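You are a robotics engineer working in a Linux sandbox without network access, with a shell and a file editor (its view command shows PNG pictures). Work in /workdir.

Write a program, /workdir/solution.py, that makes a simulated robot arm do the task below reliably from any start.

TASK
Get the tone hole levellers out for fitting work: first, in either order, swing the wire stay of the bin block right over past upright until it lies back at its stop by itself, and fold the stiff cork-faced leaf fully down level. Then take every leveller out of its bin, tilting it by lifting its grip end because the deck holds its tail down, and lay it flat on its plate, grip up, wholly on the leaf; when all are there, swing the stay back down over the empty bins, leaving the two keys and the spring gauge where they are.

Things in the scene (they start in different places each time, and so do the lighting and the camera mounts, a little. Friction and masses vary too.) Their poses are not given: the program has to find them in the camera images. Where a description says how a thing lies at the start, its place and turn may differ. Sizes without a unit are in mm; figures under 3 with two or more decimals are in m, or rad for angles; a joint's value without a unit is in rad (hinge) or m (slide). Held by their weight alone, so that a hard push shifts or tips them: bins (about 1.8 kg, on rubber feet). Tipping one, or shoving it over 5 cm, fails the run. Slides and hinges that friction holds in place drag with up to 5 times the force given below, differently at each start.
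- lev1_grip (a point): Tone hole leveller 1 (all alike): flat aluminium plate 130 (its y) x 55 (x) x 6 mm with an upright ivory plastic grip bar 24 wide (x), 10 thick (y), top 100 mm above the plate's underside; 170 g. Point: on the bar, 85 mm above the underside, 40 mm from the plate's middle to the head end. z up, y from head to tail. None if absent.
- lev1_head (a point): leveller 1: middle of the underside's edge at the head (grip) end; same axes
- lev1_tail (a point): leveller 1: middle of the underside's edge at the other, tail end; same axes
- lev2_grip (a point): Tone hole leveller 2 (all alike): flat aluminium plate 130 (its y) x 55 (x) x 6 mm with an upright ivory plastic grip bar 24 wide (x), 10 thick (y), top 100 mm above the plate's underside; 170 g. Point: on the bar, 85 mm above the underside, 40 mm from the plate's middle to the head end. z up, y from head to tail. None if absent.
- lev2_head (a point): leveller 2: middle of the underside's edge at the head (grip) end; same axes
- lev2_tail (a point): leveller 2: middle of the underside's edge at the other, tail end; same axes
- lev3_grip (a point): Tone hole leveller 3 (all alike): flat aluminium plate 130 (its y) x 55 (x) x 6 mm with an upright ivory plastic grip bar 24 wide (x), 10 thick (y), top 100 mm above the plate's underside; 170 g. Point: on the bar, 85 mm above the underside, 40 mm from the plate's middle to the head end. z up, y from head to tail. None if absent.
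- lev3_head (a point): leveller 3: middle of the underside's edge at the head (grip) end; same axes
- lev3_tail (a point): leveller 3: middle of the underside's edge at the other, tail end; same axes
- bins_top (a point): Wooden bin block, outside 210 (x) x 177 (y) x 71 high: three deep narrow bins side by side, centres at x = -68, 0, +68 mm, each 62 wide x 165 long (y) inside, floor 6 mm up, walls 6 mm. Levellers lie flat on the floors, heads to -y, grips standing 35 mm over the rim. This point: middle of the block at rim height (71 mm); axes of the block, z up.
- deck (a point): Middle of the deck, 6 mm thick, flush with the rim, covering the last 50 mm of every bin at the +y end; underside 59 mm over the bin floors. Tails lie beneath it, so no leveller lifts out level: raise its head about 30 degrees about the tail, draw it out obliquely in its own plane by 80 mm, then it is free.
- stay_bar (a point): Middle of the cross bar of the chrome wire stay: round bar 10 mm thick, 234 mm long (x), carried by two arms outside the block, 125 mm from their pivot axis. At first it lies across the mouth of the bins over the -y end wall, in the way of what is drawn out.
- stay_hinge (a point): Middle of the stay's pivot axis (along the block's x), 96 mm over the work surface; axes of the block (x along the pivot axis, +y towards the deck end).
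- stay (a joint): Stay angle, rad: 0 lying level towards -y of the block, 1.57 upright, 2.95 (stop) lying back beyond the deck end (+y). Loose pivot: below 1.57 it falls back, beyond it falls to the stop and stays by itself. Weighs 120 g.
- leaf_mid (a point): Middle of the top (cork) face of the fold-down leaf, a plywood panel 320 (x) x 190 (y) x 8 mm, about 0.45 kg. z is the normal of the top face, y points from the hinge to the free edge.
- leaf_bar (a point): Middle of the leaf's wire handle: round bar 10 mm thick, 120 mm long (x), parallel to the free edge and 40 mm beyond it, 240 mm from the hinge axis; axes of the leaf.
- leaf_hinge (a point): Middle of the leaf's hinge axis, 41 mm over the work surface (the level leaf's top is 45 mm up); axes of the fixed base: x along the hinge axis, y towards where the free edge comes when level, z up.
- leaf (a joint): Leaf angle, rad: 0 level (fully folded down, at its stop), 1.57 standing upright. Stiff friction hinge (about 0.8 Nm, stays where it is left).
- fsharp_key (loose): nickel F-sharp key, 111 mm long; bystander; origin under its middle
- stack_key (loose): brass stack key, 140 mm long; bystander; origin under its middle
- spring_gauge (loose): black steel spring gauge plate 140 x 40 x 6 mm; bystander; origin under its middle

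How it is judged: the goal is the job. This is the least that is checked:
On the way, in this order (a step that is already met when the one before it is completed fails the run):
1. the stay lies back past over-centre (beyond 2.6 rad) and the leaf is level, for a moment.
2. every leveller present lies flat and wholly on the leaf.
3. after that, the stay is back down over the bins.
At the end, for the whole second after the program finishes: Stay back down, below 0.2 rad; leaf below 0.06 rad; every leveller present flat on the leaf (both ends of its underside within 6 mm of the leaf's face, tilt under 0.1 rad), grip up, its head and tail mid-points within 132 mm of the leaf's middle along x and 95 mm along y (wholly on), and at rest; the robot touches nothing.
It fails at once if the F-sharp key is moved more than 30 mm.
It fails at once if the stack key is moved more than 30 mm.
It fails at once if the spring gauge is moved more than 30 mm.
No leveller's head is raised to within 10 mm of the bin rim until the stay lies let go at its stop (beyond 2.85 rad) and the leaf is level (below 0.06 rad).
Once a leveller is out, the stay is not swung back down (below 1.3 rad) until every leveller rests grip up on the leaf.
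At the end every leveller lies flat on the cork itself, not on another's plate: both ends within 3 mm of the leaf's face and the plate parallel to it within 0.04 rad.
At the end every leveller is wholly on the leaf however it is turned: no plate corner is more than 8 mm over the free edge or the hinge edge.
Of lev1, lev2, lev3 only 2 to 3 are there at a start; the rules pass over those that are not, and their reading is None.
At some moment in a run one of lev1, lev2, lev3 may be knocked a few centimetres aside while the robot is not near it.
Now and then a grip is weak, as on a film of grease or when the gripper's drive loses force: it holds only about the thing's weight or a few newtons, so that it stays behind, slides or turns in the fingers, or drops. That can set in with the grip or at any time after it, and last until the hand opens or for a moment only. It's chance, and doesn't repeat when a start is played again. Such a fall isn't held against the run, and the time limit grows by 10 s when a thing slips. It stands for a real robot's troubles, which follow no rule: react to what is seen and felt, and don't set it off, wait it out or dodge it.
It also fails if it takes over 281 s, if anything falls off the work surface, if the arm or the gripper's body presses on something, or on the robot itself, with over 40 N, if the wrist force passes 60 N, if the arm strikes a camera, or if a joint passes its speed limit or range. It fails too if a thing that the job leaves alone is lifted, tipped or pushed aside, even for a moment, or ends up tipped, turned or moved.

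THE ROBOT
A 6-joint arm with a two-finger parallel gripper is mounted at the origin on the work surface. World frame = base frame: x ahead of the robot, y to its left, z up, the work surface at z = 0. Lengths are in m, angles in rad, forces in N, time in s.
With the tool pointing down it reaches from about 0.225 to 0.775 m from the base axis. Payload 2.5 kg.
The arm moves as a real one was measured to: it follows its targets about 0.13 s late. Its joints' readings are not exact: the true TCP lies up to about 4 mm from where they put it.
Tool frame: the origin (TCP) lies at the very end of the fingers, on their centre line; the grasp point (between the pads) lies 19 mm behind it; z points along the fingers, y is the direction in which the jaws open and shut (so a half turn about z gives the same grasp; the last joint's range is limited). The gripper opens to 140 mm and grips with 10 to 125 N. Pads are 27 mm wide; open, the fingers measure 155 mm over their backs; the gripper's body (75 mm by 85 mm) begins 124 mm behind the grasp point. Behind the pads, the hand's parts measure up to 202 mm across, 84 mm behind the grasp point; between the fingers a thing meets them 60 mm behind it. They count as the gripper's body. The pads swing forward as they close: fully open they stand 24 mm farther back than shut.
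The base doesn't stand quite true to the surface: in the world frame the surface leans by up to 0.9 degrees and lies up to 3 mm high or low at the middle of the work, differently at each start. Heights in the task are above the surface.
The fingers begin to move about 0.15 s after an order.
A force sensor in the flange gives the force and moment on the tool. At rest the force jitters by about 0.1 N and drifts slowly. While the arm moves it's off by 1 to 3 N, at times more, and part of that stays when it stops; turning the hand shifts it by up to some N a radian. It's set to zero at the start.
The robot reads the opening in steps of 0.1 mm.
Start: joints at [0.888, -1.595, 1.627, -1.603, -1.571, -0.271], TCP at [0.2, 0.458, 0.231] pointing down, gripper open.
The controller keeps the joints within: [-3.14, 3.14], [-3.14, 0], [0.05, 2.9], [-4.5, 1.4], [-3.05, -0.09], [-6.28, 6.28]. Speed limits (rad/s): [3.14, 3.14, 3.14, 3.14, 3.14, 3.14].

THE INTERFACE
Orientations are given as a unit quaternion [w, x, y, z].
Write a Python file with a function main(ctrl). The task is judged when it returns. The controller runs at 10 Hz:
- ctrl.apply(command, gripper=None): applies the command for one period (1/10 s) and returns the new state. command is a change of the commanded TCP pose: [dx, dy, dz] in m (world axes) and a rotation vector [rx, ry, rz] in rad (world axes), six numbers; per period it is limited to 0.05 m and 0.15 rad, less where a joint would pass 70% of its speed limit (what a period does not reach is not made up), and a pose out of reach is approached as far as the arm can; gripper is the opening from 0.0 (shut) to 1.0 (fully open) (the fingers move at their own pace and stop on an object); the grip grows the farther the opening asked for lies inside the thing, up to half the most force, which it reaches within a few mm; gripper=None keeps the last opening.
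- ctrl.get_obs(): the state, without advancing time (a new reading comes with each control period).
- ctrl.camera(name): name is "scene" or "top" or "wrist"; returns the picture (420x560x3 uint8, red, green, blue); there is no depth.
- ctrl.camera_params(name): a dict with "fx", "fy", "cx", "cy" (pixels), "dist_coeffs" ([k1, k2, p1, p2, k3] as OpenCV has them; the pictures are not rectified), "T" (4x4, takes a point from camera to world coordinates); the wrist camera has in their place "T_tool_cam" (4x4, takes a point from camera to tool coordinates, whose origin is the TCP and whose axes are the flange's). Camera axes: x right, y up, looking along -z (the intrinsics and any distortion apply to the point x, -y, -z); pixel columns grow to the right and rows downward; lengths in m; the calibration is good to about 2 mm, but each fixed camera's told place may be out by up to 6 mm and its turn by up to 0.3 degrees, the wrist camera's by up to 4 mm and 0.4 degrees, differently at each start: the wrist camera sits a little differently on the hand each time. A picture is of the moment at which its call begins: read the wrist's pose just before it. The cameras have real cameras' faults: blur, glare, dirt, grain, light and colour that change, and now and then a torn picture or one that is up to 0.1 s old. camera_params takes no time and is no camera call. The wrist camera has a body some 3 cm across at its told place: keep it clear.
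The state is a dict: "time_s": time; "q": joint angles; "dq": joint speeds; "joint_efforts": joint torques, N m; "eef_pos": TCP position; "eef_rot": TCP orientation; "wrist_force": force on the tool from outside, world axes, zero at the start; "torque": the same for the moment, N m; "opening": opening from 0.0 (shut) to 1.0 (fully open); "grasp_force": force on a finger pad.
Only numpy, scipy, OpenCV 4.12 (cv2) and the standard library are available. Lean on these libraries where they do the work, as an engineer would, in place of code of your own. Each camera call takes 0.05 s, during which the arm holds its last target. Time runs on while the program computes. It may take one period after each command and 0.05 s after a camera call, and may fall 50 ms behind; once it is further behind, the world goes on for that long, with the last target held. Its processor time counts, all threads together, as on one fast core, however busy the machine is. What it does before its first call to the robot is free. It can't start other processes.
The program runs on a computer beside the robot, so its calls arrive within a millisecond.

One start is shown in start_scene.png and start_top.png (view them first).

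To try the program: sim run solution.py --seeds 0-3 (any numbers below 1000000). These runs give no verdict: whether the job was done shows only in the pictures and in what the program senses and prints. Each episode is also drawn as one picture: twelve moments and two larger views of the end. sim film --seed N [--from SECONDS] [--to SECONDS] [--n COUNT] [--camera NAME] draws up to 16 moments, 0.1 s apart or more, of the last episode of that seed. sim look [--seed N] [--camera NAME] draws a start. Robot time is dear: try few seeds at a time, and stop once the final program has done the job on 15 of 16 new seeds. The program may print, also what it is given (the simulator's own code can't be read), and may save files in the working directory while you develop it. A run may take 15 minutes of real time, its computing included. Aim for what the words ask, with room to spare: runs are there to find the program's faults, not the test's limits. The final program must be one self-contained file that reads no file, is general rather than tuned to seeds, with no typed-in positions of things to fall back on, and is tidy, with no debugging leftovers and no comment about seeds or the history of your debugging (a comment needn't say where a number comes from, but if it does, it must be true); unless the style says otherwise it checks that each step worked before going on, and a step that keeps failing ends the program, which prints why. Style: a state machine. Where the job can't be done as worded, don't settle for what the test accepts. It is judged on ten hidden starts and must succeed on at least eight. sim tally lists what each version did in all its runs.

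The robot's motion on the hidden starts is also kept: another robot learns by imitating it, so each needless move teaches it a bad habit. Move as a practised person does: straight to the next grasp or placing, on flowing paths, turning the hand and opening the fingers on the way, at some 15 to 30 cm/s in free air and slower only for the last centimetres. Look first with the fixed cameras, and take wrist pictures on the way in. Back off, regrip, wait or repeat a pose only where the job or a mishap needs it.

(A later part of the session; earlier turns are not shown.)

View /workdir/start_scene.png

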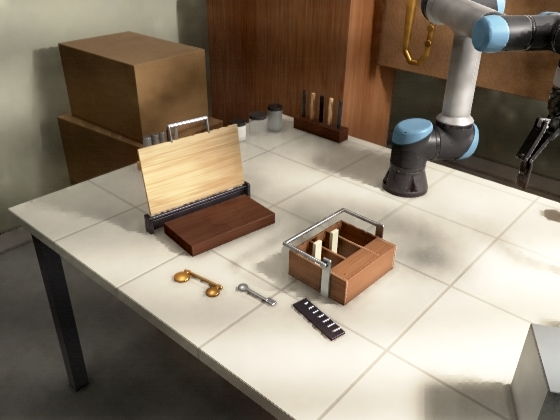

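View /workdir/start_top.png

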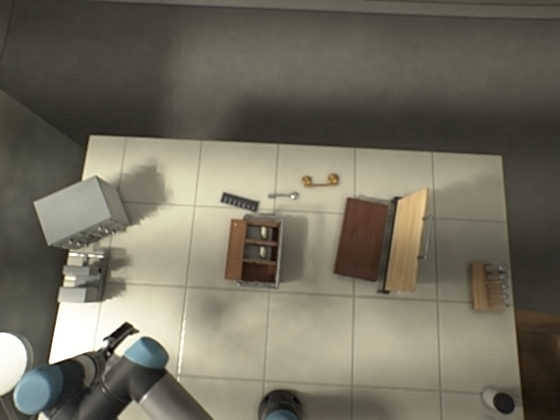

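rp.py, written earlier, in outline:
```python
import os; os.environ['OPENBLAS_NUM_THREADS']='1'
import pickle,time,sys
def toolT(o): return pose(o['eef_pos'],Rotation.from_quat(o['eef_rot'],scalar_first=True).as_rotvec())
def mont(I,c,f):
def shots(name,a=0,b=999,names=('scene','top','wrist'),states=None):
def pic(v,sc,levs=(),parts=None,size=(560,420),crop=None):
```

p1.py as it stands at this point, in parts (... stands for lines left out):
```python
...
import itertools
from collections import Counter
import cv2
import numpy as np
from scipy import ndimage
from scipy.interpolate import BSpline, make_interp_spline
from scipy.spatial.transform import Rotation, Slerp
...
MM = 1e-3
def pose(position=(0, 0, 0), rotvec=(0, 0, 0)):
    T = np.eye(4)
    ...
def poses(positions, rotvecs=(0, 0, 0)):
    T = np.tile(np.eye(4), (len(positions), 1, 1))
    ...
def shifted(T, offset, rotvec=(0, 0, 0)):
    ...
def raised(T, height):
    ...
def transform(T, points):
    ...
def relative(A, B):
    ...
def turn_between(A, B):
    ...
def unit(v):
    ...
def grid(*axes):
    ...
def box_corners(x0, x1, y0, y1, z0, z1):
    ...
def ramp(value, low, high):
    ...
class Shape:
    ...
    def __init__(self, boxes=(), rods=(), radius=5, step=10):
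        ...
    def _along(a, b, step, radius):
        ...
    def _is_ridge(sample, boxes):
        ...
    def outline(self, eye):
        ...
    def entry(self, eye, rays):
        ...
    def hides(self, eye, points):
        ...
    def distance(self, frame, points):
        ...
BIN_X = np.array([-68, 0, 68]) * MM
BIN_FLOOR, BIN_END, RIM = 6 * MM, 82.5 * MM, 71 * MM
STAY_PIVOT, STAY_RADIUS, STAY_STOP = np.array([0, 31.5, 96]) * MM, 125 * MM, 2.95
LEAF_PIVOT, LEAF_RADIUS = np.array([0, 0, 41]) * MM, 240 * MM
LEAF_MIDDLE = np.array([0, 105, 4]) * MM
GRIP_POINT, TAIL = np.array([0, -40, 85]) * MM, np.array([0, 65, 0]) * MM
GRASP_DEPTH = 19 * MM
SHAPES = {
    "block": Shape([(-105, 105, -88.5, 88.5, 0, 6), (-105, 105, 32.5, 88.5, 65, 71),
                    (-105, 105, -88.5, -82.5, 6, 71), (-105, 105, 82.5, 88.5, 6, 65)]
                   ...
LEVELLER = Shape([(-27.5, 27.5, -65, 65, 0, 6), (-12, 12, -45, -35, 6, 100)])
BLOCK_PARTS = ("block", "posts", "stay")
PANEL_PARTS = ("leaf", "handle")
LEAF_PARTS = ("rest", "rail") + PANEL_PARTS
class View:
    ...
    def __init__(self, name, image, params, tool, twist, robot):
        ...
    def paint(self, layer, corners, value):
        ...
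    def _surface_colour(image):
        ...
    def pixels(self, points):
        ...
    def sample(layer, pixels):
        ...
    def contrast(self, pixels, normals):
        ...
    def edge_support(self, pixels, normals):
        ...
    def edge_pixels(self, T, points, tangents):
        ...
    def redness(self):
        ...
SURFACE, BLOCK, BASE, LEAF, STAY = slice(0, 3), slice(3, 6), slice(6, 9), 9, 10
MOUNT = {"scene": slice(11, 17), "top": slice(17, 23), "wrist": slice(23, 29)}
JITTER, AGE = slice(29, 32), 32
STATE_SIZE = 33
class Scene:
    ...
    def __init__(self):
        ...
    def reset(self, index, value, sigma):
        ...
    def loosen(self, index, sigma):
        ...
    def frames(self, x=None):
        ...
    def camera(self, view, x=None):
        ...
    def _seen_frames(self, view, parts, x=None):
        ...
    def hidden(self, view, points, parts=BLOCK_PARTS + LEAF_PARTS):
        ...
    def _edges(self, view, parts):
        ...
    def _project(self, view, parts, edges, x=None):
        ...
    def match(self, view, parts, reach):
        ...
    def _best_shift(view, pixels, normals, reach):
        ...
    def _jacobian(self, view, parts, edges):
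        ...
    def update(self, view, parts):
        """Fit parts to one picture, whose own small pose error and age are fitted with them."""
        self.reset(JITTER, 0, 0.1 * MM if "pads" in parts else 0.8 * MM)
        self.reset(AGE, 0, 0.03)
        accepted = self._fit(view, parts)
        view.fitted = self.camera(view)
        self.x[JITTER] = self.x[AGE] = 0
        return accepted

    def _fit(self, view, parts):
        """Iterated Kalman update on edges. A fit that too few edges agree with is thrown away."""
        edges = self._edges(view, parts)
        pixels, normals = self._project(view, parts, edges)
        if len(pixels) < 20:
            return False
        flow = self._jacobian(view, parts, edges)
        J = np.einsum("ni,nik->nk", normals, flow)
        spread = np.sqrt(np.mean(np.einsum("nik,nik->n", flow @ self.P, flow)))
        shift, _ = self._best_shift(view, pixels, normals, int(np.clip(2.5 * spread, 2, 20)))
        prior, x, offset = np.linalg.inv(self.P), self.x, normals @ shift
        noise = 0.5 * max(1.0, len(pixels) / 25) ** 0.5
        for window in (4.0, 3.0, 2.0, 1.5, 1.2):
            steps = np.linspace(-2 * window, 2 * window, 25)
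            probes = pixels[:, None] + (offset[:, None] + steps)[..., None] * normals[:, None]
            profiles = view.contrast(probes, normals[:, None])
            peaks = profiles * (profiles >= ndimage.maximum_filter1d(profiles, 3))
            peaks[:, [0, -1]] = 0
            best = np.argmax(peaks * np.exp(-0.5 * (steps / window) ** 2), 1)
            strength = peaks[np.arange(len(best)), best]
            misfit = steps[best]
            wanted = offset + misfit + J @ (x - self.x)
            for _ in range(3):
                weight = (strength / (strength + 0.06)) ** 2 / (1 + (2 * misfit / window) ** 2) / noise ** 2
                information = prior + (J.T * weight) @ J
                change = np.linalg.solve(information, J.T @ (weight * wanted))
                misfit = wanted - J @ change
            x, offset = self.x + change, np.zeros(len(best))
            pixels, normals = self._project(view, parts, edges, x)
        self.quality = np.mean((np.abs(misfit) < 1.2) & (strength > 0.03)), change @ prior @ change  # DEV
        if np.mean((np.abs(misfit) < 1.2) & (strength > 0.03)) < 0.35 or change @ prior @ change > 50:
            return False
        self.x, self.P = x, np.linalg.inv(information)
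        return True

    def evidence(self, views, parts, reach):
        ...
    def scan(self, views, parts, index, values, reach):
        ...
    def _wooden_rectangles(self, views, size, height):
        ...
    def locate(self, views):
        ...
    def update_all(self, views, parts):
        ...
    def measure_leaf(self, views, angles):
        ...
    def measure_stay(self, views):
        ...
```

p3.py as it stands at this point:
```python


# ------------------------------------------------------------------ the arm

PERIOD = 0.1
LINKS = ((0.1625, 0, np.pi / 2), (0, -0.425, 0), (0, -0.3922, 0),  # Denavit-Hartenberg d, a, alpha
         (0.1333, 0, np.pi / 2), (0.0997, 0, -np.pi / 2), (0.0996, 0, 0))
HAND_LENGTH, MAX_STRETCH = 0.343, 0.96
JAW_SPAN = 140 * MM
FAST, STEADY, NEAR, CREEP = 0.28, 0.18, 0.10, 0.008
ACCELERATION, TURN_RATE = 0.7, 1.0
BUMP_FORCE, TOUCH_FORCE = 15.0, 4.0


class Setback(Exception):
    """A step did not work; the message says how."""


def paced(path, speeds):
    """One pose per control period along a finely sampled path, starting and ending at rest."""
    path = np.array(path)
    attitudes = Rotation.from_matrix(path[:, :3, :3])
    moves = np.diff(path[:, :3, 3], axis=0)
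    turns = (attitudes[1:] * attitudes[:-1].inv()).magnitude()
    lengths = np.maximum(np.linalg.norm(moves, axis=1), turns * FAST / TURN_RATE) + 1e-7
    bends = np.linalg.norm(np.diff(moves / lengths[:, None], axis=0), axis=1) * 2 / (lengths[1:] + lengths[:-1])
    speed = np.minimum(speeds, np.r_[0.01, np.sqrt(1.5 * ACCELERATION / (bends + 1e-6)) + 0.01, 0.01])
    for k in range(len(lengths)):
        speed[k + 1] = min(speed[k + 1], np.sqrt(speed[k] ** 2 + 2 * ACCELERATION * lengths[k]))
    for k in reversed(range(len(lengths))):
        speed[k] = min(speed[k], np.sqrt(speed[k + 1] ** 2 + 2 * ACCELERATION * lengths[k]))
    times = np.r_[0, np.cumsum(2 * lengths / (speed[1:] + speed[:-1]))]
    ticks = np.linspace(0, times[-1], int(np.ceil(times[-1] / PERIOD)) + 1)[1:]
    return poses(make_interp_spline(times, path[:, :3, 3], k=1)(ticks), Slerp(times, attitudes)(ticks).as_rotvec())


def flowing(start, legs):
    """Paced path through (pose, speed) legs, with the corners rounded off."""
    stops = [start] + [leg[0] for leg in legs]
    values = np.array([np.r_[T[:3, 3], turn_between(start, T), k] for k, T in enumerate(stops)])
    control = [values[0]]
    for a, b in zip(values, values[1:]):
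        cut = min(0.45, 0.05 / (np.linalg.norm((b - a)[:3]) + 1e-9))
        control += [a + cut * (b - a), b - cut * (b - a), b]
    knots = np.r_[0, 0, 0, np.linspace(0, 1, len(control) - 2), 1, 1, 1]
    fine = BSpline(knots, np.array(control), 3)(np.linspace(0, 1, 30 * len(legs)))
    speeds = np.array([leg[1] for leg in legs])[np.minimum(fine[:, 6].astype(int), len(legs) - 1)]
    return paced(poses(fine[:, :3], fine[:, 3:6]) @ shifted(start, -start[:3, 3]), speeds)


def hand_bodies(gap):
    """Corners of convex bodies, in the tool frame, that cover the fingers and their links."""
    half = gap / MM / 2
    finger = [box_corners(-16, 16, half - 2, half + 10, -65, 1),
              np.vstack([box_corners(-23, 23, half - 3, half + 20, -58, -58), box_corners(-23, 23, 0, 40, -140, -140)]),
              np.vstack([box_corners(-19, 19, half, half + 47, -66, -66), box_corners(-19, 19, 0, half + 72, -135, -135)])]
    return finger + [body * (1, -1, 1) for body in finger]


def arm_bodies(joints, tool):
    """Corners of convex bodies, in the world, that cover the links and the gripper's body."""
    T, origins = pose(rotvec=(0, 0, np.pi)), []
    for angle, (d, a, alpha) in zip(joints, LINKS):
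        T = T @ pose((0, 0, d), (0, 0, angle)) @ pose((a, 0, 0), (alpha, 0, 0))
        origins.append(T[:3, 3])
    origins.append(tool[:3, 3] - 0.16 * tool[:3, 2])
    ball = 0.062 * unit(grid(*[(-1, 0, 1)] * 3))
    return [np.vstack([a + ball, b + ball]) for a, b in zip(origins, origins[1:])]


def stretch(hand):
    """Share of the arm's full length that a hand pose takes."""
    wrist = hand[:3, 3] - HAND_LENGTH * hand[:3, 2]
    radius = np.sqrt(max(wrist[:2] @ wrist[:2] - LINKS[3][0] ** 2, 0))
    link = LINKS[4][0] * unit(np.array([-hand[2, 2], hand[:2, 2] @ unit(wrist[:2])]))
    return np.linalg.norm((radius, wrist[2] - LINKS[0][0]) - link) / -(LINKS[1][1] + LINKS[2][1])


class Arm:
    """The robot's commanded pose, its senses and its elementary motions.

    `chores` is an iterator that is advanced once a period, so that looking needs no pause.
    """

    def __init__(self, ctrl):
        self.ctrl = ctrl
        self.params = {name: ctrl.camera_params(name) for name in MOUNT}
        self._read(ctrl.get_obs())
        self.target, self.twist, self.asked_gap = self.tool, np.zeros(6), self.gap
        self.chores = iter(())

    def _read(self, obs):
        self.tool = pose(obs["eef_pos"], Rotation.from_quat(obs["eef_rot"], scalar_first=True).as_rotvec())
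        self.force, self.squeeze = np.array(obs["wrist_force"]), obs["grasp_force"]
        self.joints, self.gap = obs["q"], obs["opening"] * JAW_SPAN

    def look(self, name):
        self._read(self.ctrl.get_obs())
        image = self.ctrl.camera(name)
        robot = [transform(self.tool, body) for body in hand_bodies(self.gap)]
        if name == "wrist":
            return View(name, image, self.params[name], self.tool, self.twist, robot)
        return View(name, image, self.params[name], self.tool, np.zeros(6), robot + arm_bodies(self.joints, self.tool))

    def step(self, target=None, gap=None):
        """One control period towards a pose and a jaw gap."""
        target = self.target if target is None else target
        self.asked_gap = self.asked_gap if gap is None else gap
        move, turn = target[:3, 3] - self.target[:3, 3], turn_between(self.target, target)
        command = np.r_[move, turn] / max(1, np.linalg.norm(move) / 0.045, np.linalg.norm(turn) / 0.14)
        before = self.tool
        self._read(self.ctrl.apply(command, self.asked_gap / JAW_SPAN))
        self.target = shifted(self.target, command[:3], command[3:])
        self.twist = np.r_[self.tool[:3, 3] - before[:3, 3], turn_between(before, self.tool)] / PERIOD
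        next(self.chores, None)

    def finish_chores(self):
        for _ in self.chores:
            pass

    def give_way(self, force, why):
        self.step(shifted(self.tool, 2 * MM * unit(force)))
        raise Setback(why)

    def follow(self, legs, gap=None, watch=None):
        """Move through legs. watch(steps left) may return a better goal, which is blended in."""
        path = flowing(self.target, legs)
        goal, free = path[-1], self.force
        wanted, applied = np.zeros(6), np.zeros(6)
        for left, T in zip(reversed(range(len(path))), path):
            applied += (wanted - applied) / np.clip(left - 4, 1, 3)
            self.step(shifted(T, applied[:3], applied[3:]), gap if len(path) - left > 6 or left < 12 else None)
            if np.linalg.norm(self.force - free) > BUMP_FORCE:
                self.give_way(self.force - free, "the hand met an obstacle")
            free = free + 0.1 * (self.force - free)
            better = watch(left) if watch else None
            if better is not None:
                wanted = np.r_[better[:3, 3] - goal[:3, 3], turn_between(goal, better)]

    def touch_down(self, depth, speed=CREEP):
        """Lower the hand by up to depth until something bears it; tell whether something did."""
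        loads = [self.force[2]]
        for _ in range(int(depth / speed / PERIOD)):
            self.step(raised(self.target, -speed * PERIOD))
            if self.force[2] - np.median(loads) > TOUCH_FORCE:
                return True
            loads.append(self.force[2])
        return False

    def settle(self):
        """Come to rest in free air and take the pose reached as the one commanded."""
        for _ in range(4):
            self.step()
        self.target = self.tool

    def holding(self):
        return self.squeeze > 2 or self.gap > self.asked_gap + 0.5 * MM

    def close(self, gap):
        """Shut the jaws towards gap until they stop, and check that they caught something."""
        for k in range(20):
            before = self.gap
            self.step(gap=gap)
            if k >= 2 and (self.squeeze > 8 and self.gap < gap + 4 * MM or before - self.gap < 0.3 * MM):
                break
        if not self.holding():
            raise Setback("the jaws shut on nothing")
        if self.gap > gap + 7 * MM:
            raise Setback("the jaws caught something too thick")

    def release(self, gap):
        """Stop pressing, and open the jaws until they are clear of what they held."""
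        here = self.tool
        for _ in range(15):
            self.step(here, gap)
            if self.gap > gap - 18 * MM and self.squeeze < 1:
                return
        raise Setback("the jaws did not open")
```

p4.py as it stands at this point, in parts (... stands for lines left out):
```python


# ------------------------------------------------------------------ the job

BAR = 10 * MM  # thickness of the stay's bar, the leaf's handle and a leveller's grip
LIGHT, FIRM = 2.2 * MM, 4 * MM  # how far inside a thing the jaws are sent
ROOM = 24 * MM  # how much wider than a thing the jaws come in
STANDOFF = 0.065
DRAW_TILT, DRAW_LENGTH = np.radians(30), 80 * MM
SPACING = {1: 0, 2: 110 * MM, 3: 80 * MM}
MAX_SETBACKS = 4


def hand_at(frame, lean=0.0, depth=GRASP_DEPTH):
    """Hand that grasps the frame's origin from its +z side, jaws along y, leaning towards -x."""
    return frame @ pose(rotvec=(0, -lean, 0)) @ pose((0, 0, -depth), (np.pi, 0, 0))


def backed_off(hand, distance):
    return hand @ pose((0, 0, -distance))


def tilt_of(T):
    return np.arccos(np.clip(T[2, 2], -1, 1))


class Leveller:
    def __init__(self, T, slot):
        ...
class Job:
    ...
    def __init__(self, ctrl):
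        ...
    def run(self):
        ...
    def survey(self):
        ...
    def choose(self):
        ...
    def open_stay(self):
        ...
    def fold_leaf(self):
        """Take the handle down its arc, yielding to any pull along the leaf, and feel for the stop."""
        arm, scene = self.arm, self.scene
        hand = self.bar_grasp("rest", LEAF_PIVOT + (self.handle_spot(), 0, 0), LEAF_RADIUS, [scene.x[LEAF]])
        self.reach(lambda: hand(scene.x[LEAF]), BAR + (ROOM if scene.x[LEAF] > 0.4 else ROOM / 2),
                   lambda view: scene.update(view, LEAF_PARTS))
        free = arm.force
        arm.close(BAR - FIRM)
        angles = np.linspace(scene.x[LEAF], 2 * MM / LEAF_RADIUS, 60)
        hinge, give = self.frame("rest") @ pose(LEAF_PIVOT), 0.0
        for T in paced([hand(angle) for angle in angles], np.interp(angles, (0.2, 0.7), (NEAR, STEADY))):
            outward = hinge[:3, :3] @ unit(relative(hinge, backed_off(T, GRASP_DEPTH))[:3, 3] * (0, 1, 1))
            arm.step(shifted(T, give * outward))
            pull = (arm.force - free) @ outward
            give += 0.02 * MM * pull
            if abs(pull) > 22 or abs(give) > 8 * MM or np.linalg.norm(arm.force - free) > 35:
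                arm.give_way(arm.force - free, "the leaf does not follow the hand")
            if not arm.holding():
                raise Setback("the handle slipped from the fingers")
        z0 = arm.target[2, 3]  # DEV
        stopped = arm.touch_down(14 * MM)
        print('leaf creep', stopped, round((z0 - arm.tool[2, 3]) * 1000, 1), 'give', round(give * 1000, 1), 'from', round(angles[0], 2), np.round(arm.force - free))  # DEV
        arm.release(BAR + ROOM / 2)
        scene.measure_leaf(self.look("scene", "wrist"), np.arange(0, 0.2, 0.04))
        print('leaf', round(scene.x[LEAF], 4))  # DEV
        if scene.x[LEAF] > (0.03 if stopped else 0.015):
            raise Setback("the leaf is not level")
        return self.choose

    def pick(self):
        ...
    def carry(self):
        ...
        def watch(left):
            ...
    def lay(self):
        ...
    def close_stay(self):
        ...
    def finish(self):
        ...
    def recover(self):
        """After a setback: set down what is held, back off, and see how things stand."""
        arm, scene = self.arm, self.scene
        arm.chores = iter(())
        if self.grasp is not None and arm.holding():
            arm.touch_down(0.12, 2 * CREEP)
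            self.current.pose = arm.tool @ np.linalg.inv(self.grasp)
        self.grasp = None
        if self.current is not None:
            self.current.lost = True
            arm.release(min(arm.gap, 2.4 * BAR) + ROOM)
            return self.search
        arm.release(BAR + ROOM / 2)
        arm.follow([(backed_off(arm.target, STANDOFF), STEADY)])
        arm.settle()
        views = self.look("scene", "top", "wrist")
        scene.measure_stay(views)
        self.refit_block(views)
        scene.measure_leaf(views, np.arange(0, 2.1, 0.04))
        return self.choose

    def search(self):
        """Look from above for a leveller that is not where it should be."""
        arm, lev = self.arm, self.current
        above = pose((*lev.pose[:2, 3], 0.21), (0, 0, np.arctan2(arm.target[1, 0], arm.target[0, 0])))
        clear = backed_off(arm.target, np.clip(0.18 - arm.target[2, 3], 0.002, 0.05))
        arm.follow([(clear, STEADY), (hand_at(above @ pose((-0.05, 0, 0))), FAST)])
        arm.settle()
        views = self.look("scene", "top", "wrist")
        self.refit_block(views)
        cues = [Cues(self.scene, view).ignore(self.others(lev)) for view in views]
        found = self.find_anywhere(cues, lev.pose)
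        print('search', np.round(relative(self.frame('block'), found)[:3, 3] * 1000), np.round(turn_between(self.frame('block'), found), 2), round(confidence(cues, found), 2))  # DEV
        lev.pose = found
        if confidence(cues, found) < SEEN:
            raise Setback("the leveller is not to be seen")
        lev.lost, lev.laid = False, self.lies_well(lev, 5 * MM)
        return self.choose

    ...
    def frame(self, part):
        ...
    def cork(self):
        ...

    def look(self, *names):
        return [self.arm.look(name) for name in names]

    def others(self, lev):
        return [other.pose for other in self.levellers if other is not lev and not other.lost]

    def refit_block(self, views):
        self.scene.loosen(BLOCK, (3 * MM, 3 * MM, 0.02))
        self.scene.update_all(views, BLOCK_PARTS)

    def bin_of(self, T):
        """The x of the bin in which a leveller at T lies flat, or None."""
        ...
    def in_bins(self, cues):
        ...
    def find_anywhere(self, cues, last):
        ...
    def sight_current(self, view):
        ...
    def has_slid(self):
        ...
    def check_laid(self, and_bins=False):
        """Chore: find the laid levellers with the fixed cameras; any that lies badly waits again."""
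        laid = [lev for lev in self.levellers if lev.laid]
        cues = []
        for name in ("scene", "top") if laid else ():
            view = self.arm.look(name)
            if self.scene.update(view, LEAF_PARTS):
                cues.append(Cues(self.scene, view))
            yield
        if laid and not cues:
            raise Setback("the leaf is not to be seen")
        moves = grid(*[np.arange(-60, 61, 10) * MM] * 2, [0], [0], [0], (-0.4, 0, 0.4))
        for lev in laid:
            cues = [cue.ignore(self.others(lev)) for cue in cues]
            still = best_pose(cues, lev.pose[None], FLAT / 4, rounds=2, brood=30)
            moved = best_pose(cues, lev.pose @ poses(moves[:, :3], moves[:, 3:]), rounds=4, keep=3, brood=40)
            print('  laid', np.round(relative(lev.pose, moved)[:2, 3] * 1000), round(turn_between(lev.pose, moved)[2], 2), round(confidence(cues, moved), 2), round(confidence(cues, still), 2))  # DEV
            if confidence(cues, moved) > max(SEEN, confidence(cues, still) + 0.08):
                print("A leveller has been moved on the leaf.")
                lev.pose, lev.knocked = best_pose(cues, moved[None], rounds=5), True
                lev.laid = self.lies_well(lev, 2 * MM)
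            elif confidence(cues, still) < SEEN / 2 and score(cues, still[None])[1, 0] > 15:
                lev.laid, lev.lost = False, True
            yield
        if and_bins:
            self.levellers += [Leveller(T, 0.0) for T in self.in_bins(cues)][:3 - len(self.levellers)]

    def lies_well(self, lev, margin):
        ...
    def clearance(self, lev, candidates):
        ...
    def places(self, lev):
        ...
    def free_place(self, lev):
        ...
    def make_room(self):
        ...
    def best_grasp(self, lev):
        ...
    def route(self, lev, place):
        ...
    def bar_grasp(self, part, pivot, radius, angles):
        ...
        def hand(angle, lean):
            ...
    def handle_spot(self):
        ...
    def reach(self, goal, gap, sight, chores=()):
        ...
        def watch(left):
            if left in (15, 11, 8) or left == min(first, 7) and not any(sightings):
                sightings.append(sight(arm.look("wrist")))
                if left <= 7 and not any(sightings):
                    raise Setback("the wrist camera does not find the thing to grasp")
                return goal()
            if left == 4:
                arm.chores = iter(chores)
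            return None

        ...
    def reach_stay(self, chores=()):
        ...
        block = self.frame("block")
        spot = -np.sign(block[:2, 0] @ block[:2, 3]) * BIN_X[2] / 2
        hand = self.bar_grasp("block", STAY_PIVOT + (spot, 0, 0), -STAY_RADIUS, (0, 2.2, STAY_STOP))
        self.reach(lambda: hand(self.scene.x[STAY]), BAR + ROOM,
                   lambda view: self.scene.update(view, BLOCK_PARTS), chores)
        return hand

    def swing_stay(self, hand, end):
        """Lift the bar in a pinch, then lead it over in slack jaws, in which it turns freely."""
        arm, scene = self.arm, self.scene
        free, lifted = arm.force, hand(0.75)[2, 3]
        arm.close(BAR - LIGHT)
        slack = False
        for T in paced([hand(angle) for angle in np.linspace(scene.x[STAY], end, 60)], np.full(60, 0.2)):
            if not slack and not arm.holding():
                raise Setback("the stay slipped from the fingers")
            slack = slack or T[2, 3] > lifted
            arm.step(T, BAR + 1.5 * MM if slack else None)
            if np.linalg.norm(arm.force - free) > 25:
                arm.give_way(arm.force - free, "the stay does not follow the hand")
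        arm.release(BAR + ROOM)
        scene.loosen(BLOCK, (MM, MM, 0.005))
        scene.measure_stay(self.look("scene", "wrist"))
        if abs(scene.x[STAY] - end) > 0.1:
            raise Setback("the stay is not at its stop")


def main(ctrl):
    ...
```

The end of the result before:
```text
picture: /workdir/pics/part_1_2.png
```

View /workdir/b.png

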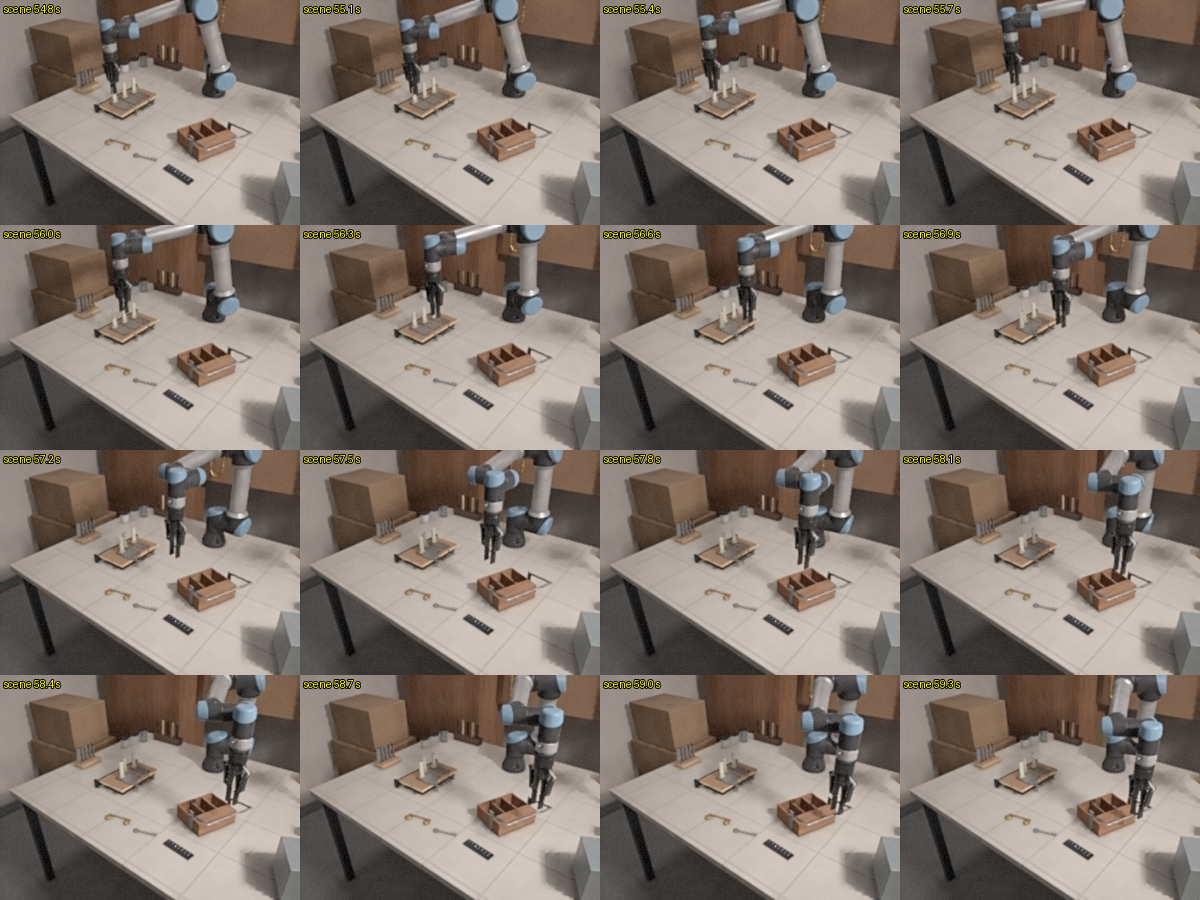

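```bash
cd /workdir; cat > ed.py <<'E'
class F:
    def __init__(s,n): s.n=n; s.s=open(n).read()
    def __enter__(s): return s
    def __exit__(s,*a):
        if a[0] is None: open(s.n,'w').write(s.s)
    def r(s,a,b): assert a in s.s,a; s.s=s.s.replace(a,b)
    def cut(s,a,b,new): i=s.s.index(a); j=s.s.index(b,i); s.s=s.s[:i]+new+s.s[j:]
E
python3 - <<'E'
from ed import F
with F('p1.py') as f:
    f.r("noise = 0.5 * max(1.0, len(pixels) / 25) ** 0.5","blur = np.linalg.norm(view.twist[:3]) + 0.2 * np.linalg.norm(view.twist[3:])\n        noise = (0.5 + 6 * blur) * max(1.0, len(pixels) / 25) ** 0.5")
    f.r("self.reset(AGE, 0, 0.03)","self.reset(AGE, 0.005, 0.03)")
with F('p3.py') as f:
    f.cut("    finger = [box_corners","    return finger +",'''    finger = [box_corners(-16, 16, half - 2, half + 10, -65, 1),
              np.vstack([box_corners(-21, 21, half - 3, half + 17, -60, -60),
                         box_corners(-21, 21, 0, 36, -140, -140)]),
              np.vstack([box_corners(-15, 15, half, half + 36, -72, -72),
                         box_corners(-15, 15, 0, half + 64, -135, -135)])]
''')
    f.r("    def touch_down(",'''    def swing(self, path, hinge, free):
        """Follow an arc about the x axis of hinge, giving way to radial pull; yields each period."""
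        give = 0.0
        for T in path:
            outward = hinge[:3, :3] @ unit(relative(hinge, backed_off(T, GRASP_DEPTH))[:3, 3] * (0, 1, 1))
            self.step(shifted(T, give * outward))
            load = self.force - free
            give += 0.025 * MM * (load @ outward)
            if abs(load @ outward) > 24 or abs(give) > 8 * MM or np.linalg.norm(load) > 35:
                self.give_way(load, "the bar does not follow the hand")
            yield T

    def touch_down(''')
    f.r("def stretch(hand)",'''def hand_at(frame, lean=0.0, depth=GRASP_DEPTH):
    """Hand that grasps the frame's origin from its +z side, jaws along y, leaning towards -x."""
    return frame @ pose(rotvec=(0, -lean, 0)) @ pose((0, 0, -depth), (np.pi, 0, 0))


def backed_off(hand, distance):
    return hand @ pose((0, 0, -distance))


def stretch(hand)''')
    f.r("def close(self, gap):","def close(self, gap, meanwhile=None):")
    f.r("            self.step(gap=gap)\n            if k >= 2","            self.step(gap=gap)\n            if k == 1 and meanwhile:\n                meanwhile()\n            if k >= 2")
with F('p4.py') as f:
    f.cut("def hand_at(","def tilt_of","")
    f.r("STANDOFF = 0.065","STANDOFF = 0.075")
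    f.cut("        free = arm.force\n        arm.close(BAR - FIRM)","        z0 = arm",'''        free = arm.force
        arm.close(BAR - FIRM, lambda: scene.update(arm.look("wrist"), LEAF_PARTS))
        angles = np.linspace(scene.x[LEAF], 5 * MM / LEAF_RADIUS, 60)
        path = paced(self.from_here([hand(angle) for angle in angles]), np.interp(angles, (0.2, 0.7), (NEAR, STEADY)))
        for _ in arm.swing(path, self.frame("leaf"), free):
            if not arm.holding():
                raise Setback("the handle slipped from the fingers")
''')
    f.r("touch_down(14 * MM)","touch_down(20 * MM)"); f.r("'give', round(give * 1000, 1), ","")
    f.r("if left in (15, 11, 8) or left == min(first, 7) and not any(sightings):","if left in (14, 10, 7) or left == min(first, 6) and not any(sightings):")
    f.r("left <= 7 and","left <= 6 and")
    f.cut("    def swing_stay(","        arm.release(BAR + ROOM)\n        scene.loosen",'''    def from_here(self, path):
        """A path bent so that it starts where the hand is."""
        offset = (self.arm.target - path[0])[:3, 3]
        return [shifted(T, offset * (1 - ramp(k, 0, len(path) / 3))) for k, T in enumerate(path)]

    def swing_stay(self, hand, end):
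        """Lift the bar in a pinch, then lead it over in slack jaws, in which it turns freely.

        The hand rises a little more than the bar, so that the bar rolls on the pad that pushes it.
        """
        arm, scene = self.arm, self.scene
        free = arm.force
        arm.close(BAR - PINCH, lambda: scene.update(arm.look("wrist"), BLOCK_PARTS))
        path = [raised(hand(angle), 9 * MM * np.sin(angle)) for angle in np.linspace(scene.x[STAY], end, 60)]
        lifted = hand(1.15)[2, 3]
        for T in arm.swing(paced(self.from_here(path), np.full(60, STEADY)), self.frame("stay"), free):
            if arm.asked_gap < BAR and not arm.holding():
                raise Setback("the stay slipped from the fingers")
            if T[2, 3] > lifted:
                arm.asked_gap = BAR + MM
''')
    f.r("LIGHT, FIRM = 2.2 * MM, 4 * MM","PINCH, LIGHT, FIRM = 1.7 * MM, 2 * MM, 3.5 * MM")
    f.r('''        scene.measure_stay(self.look("scene", "wrist"))
''','''        self.await_stay("scene", "wrist")
''')
    f.r('''        views = self.look("scene", "top", "wrist")
        scene.measure_stay(views)
''','''        views = self.await_stay("scene", "top", "wrist")
''')
    f.r("    def refit_block(",'''    def await_stay(self, *cameras):
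        """Measure the stay, waiting while it is still falling; returns the last pictures."""
        for _ in range(8):
            views = self.look(*cameras)
            self.scene.measure_stay(views)
            if not 0.1 < self.scene.x[STAY] < 2.85:
                break
            self.arm.settle()
        return views

    def refit_block(''')
    f.r("np.arange(-60, 61, 10)","np.arange(-84, 85, 12)")
E
cat > t5.py <<'E'
from rp import *
I=[]
G=hand_at(pose(GRIP_POINT))
for n in sys.argv[1:]:
  for v,sc,m in shots(n,names=('wrist',),states=('carry',)):
    held=v.tool@np.linalg.inv(G); t=time.time(); c=[Cues(sc,v)]
    mv=grid(np.arange(-6,7,1.5)*MM,[0],np.arange(-33,4,3)*MM,[0],(-.12,0,.12),[0])
    C=held@poses(mv[:,:3]+GRIP_POINT,mv[:,3:])@pose(-GRIP_POINT); s=score(c,C); q=s[0]/(s[1]+4); k=s[0].argmax(); near=(mv[:,2]>-.004)&(mv[:,4]==0)
    print(n,v.t,mv[k][[0,2,4]]*1000,mv[q.argmax()][[0,2,4]]*1000,'%.2f %.2f far %.2f'%(q.max(),q[near].max(),q[mv[:,2]<-.01].max()),s[1,k].round(),'%.3f'%(time.time()-t))
    I.append(pic(v,sc,[C[k]],size=(400,300),crop=(120,140,380,335)))
mont(I[:25],5,'a.png')
E
python3 t5.py r1 r2
```

View /workdir/a.png

```text
r1 17.6 [   0.   -3. -120.] [ -3. -15.   0.] 0.56 0.49 far 0.56 14.0 0.019
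r1 18.45 [ 1.5 -3.   0. ] [1.5 0.  0. ] 0.73 0.73 far 0.71 13.0 0.018
r1 19.3 [ 0. -3.  0.] [ 0. -3.  0.] 0.66 0.66 far 0.58 21.0 0.015
r1 20.15 [ 0. -6.  0.] [ 0. -6.  0.] 0.77 0.70 far 0.73 22.0 0.013
r1 27.05 [  3.  -9. 120.] [  3.  -9. 120.] 0.65 0.63 far 0.63 10.0 0.015
r1 27.9 [-6.  0.  0.] [-6.  0.  0.] 0.66 0.66 far 0.61 19.0 0.016
r1 28.75 [-4.5 -3.   0. ] [-4.5 -3.   0. ] 0.60 0.60 far 0.37 19.0 0.013
r1 29.6 [-4.5 -6.   0. ] [-4.5 -6.   0. ] 0.76 0.66 far 0.65 20.0 0.013
r1 46.725 [ 0. -3.  0.] [ 0. -3.  0.] 0.82 0.82 far 0.71 21.0 0.015
r2 32.3167 [-6. -6.  0.] [-4.5  3.   0. ] 0.64 0.64 far 0.43 12.0 0.021
r2 33.1667 [-3. -3.  0.] [-1.5  3.   0. ] 0.70 0.70 far 0.60 9.0 0.014
r2 34.0167 [-4.5 -3.   0. ] [-4.5 -3.   0. ] 0.69 0.69 far 0.45 19.0 0.013
r2 34.8667 [-3. -3.  0.] [-3. -3.  0.] 0.30 0.30 far 0.20 20.0 0.013
r2 35.7167 [-4.5 -3.   0. ] [-4.5 -3.   0. ] 0.54 0.54 far 0.46 19.0 0.013
r2 41.6167 [  1.5   0.  120. ] [  1.5   0.  120. ] 0.64 0.51 far 0.38 9.0 0.014
r2 42.4667 [-4.5 -3.   0. ] [-4.5 -3.   0. ] 0.64 0.64 far 0.58 8.0 0.014
r2 43.3167 [-1.5  0.   0. ] [-1.5  0.   0. ] 0.74 0.74 far 0.54 21.0 0.013
r2 44.1667 [-1.5 -3.   0. ] [-1.5 -3.   0. ] 0.37 0.37 far 0.21 21.0 0.013
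r2 45.0167 [-3.  0.  0.] [-3.  0.  0.] 0.64 0.64 far 0.49 19.0 0.014
r2 50.2167 [  1.5   0.  120. ] [  6.  -3. 120.] 0.57 0.53 far 0.40 9.0 0.013
r2 51.0667 [0. 3. 0.] [0. 3. 0.] 0.66 0.66 far 0.52 7.0 0.013
r2 51.9167 [0. 0. 0.] [0. 0. 0.] 0.70 0.70 far 0.56 21.0 0.012
r2 52.7667 [1.5 0.  0. ] [1.5 0.  0. ] 0.42 0.42 far 0.22 21.0 0.014
r2 53.6167 [-1.5 -6.   0. ] [-1.5 -6.   0. ] 0.58 0.57 far 0.49 21.0 0.015
r2 64.2167 [ 0. -6.  0.] [ 0. -6.  0.] 0.60 0.57 far 0.57 21.0 0.013
```

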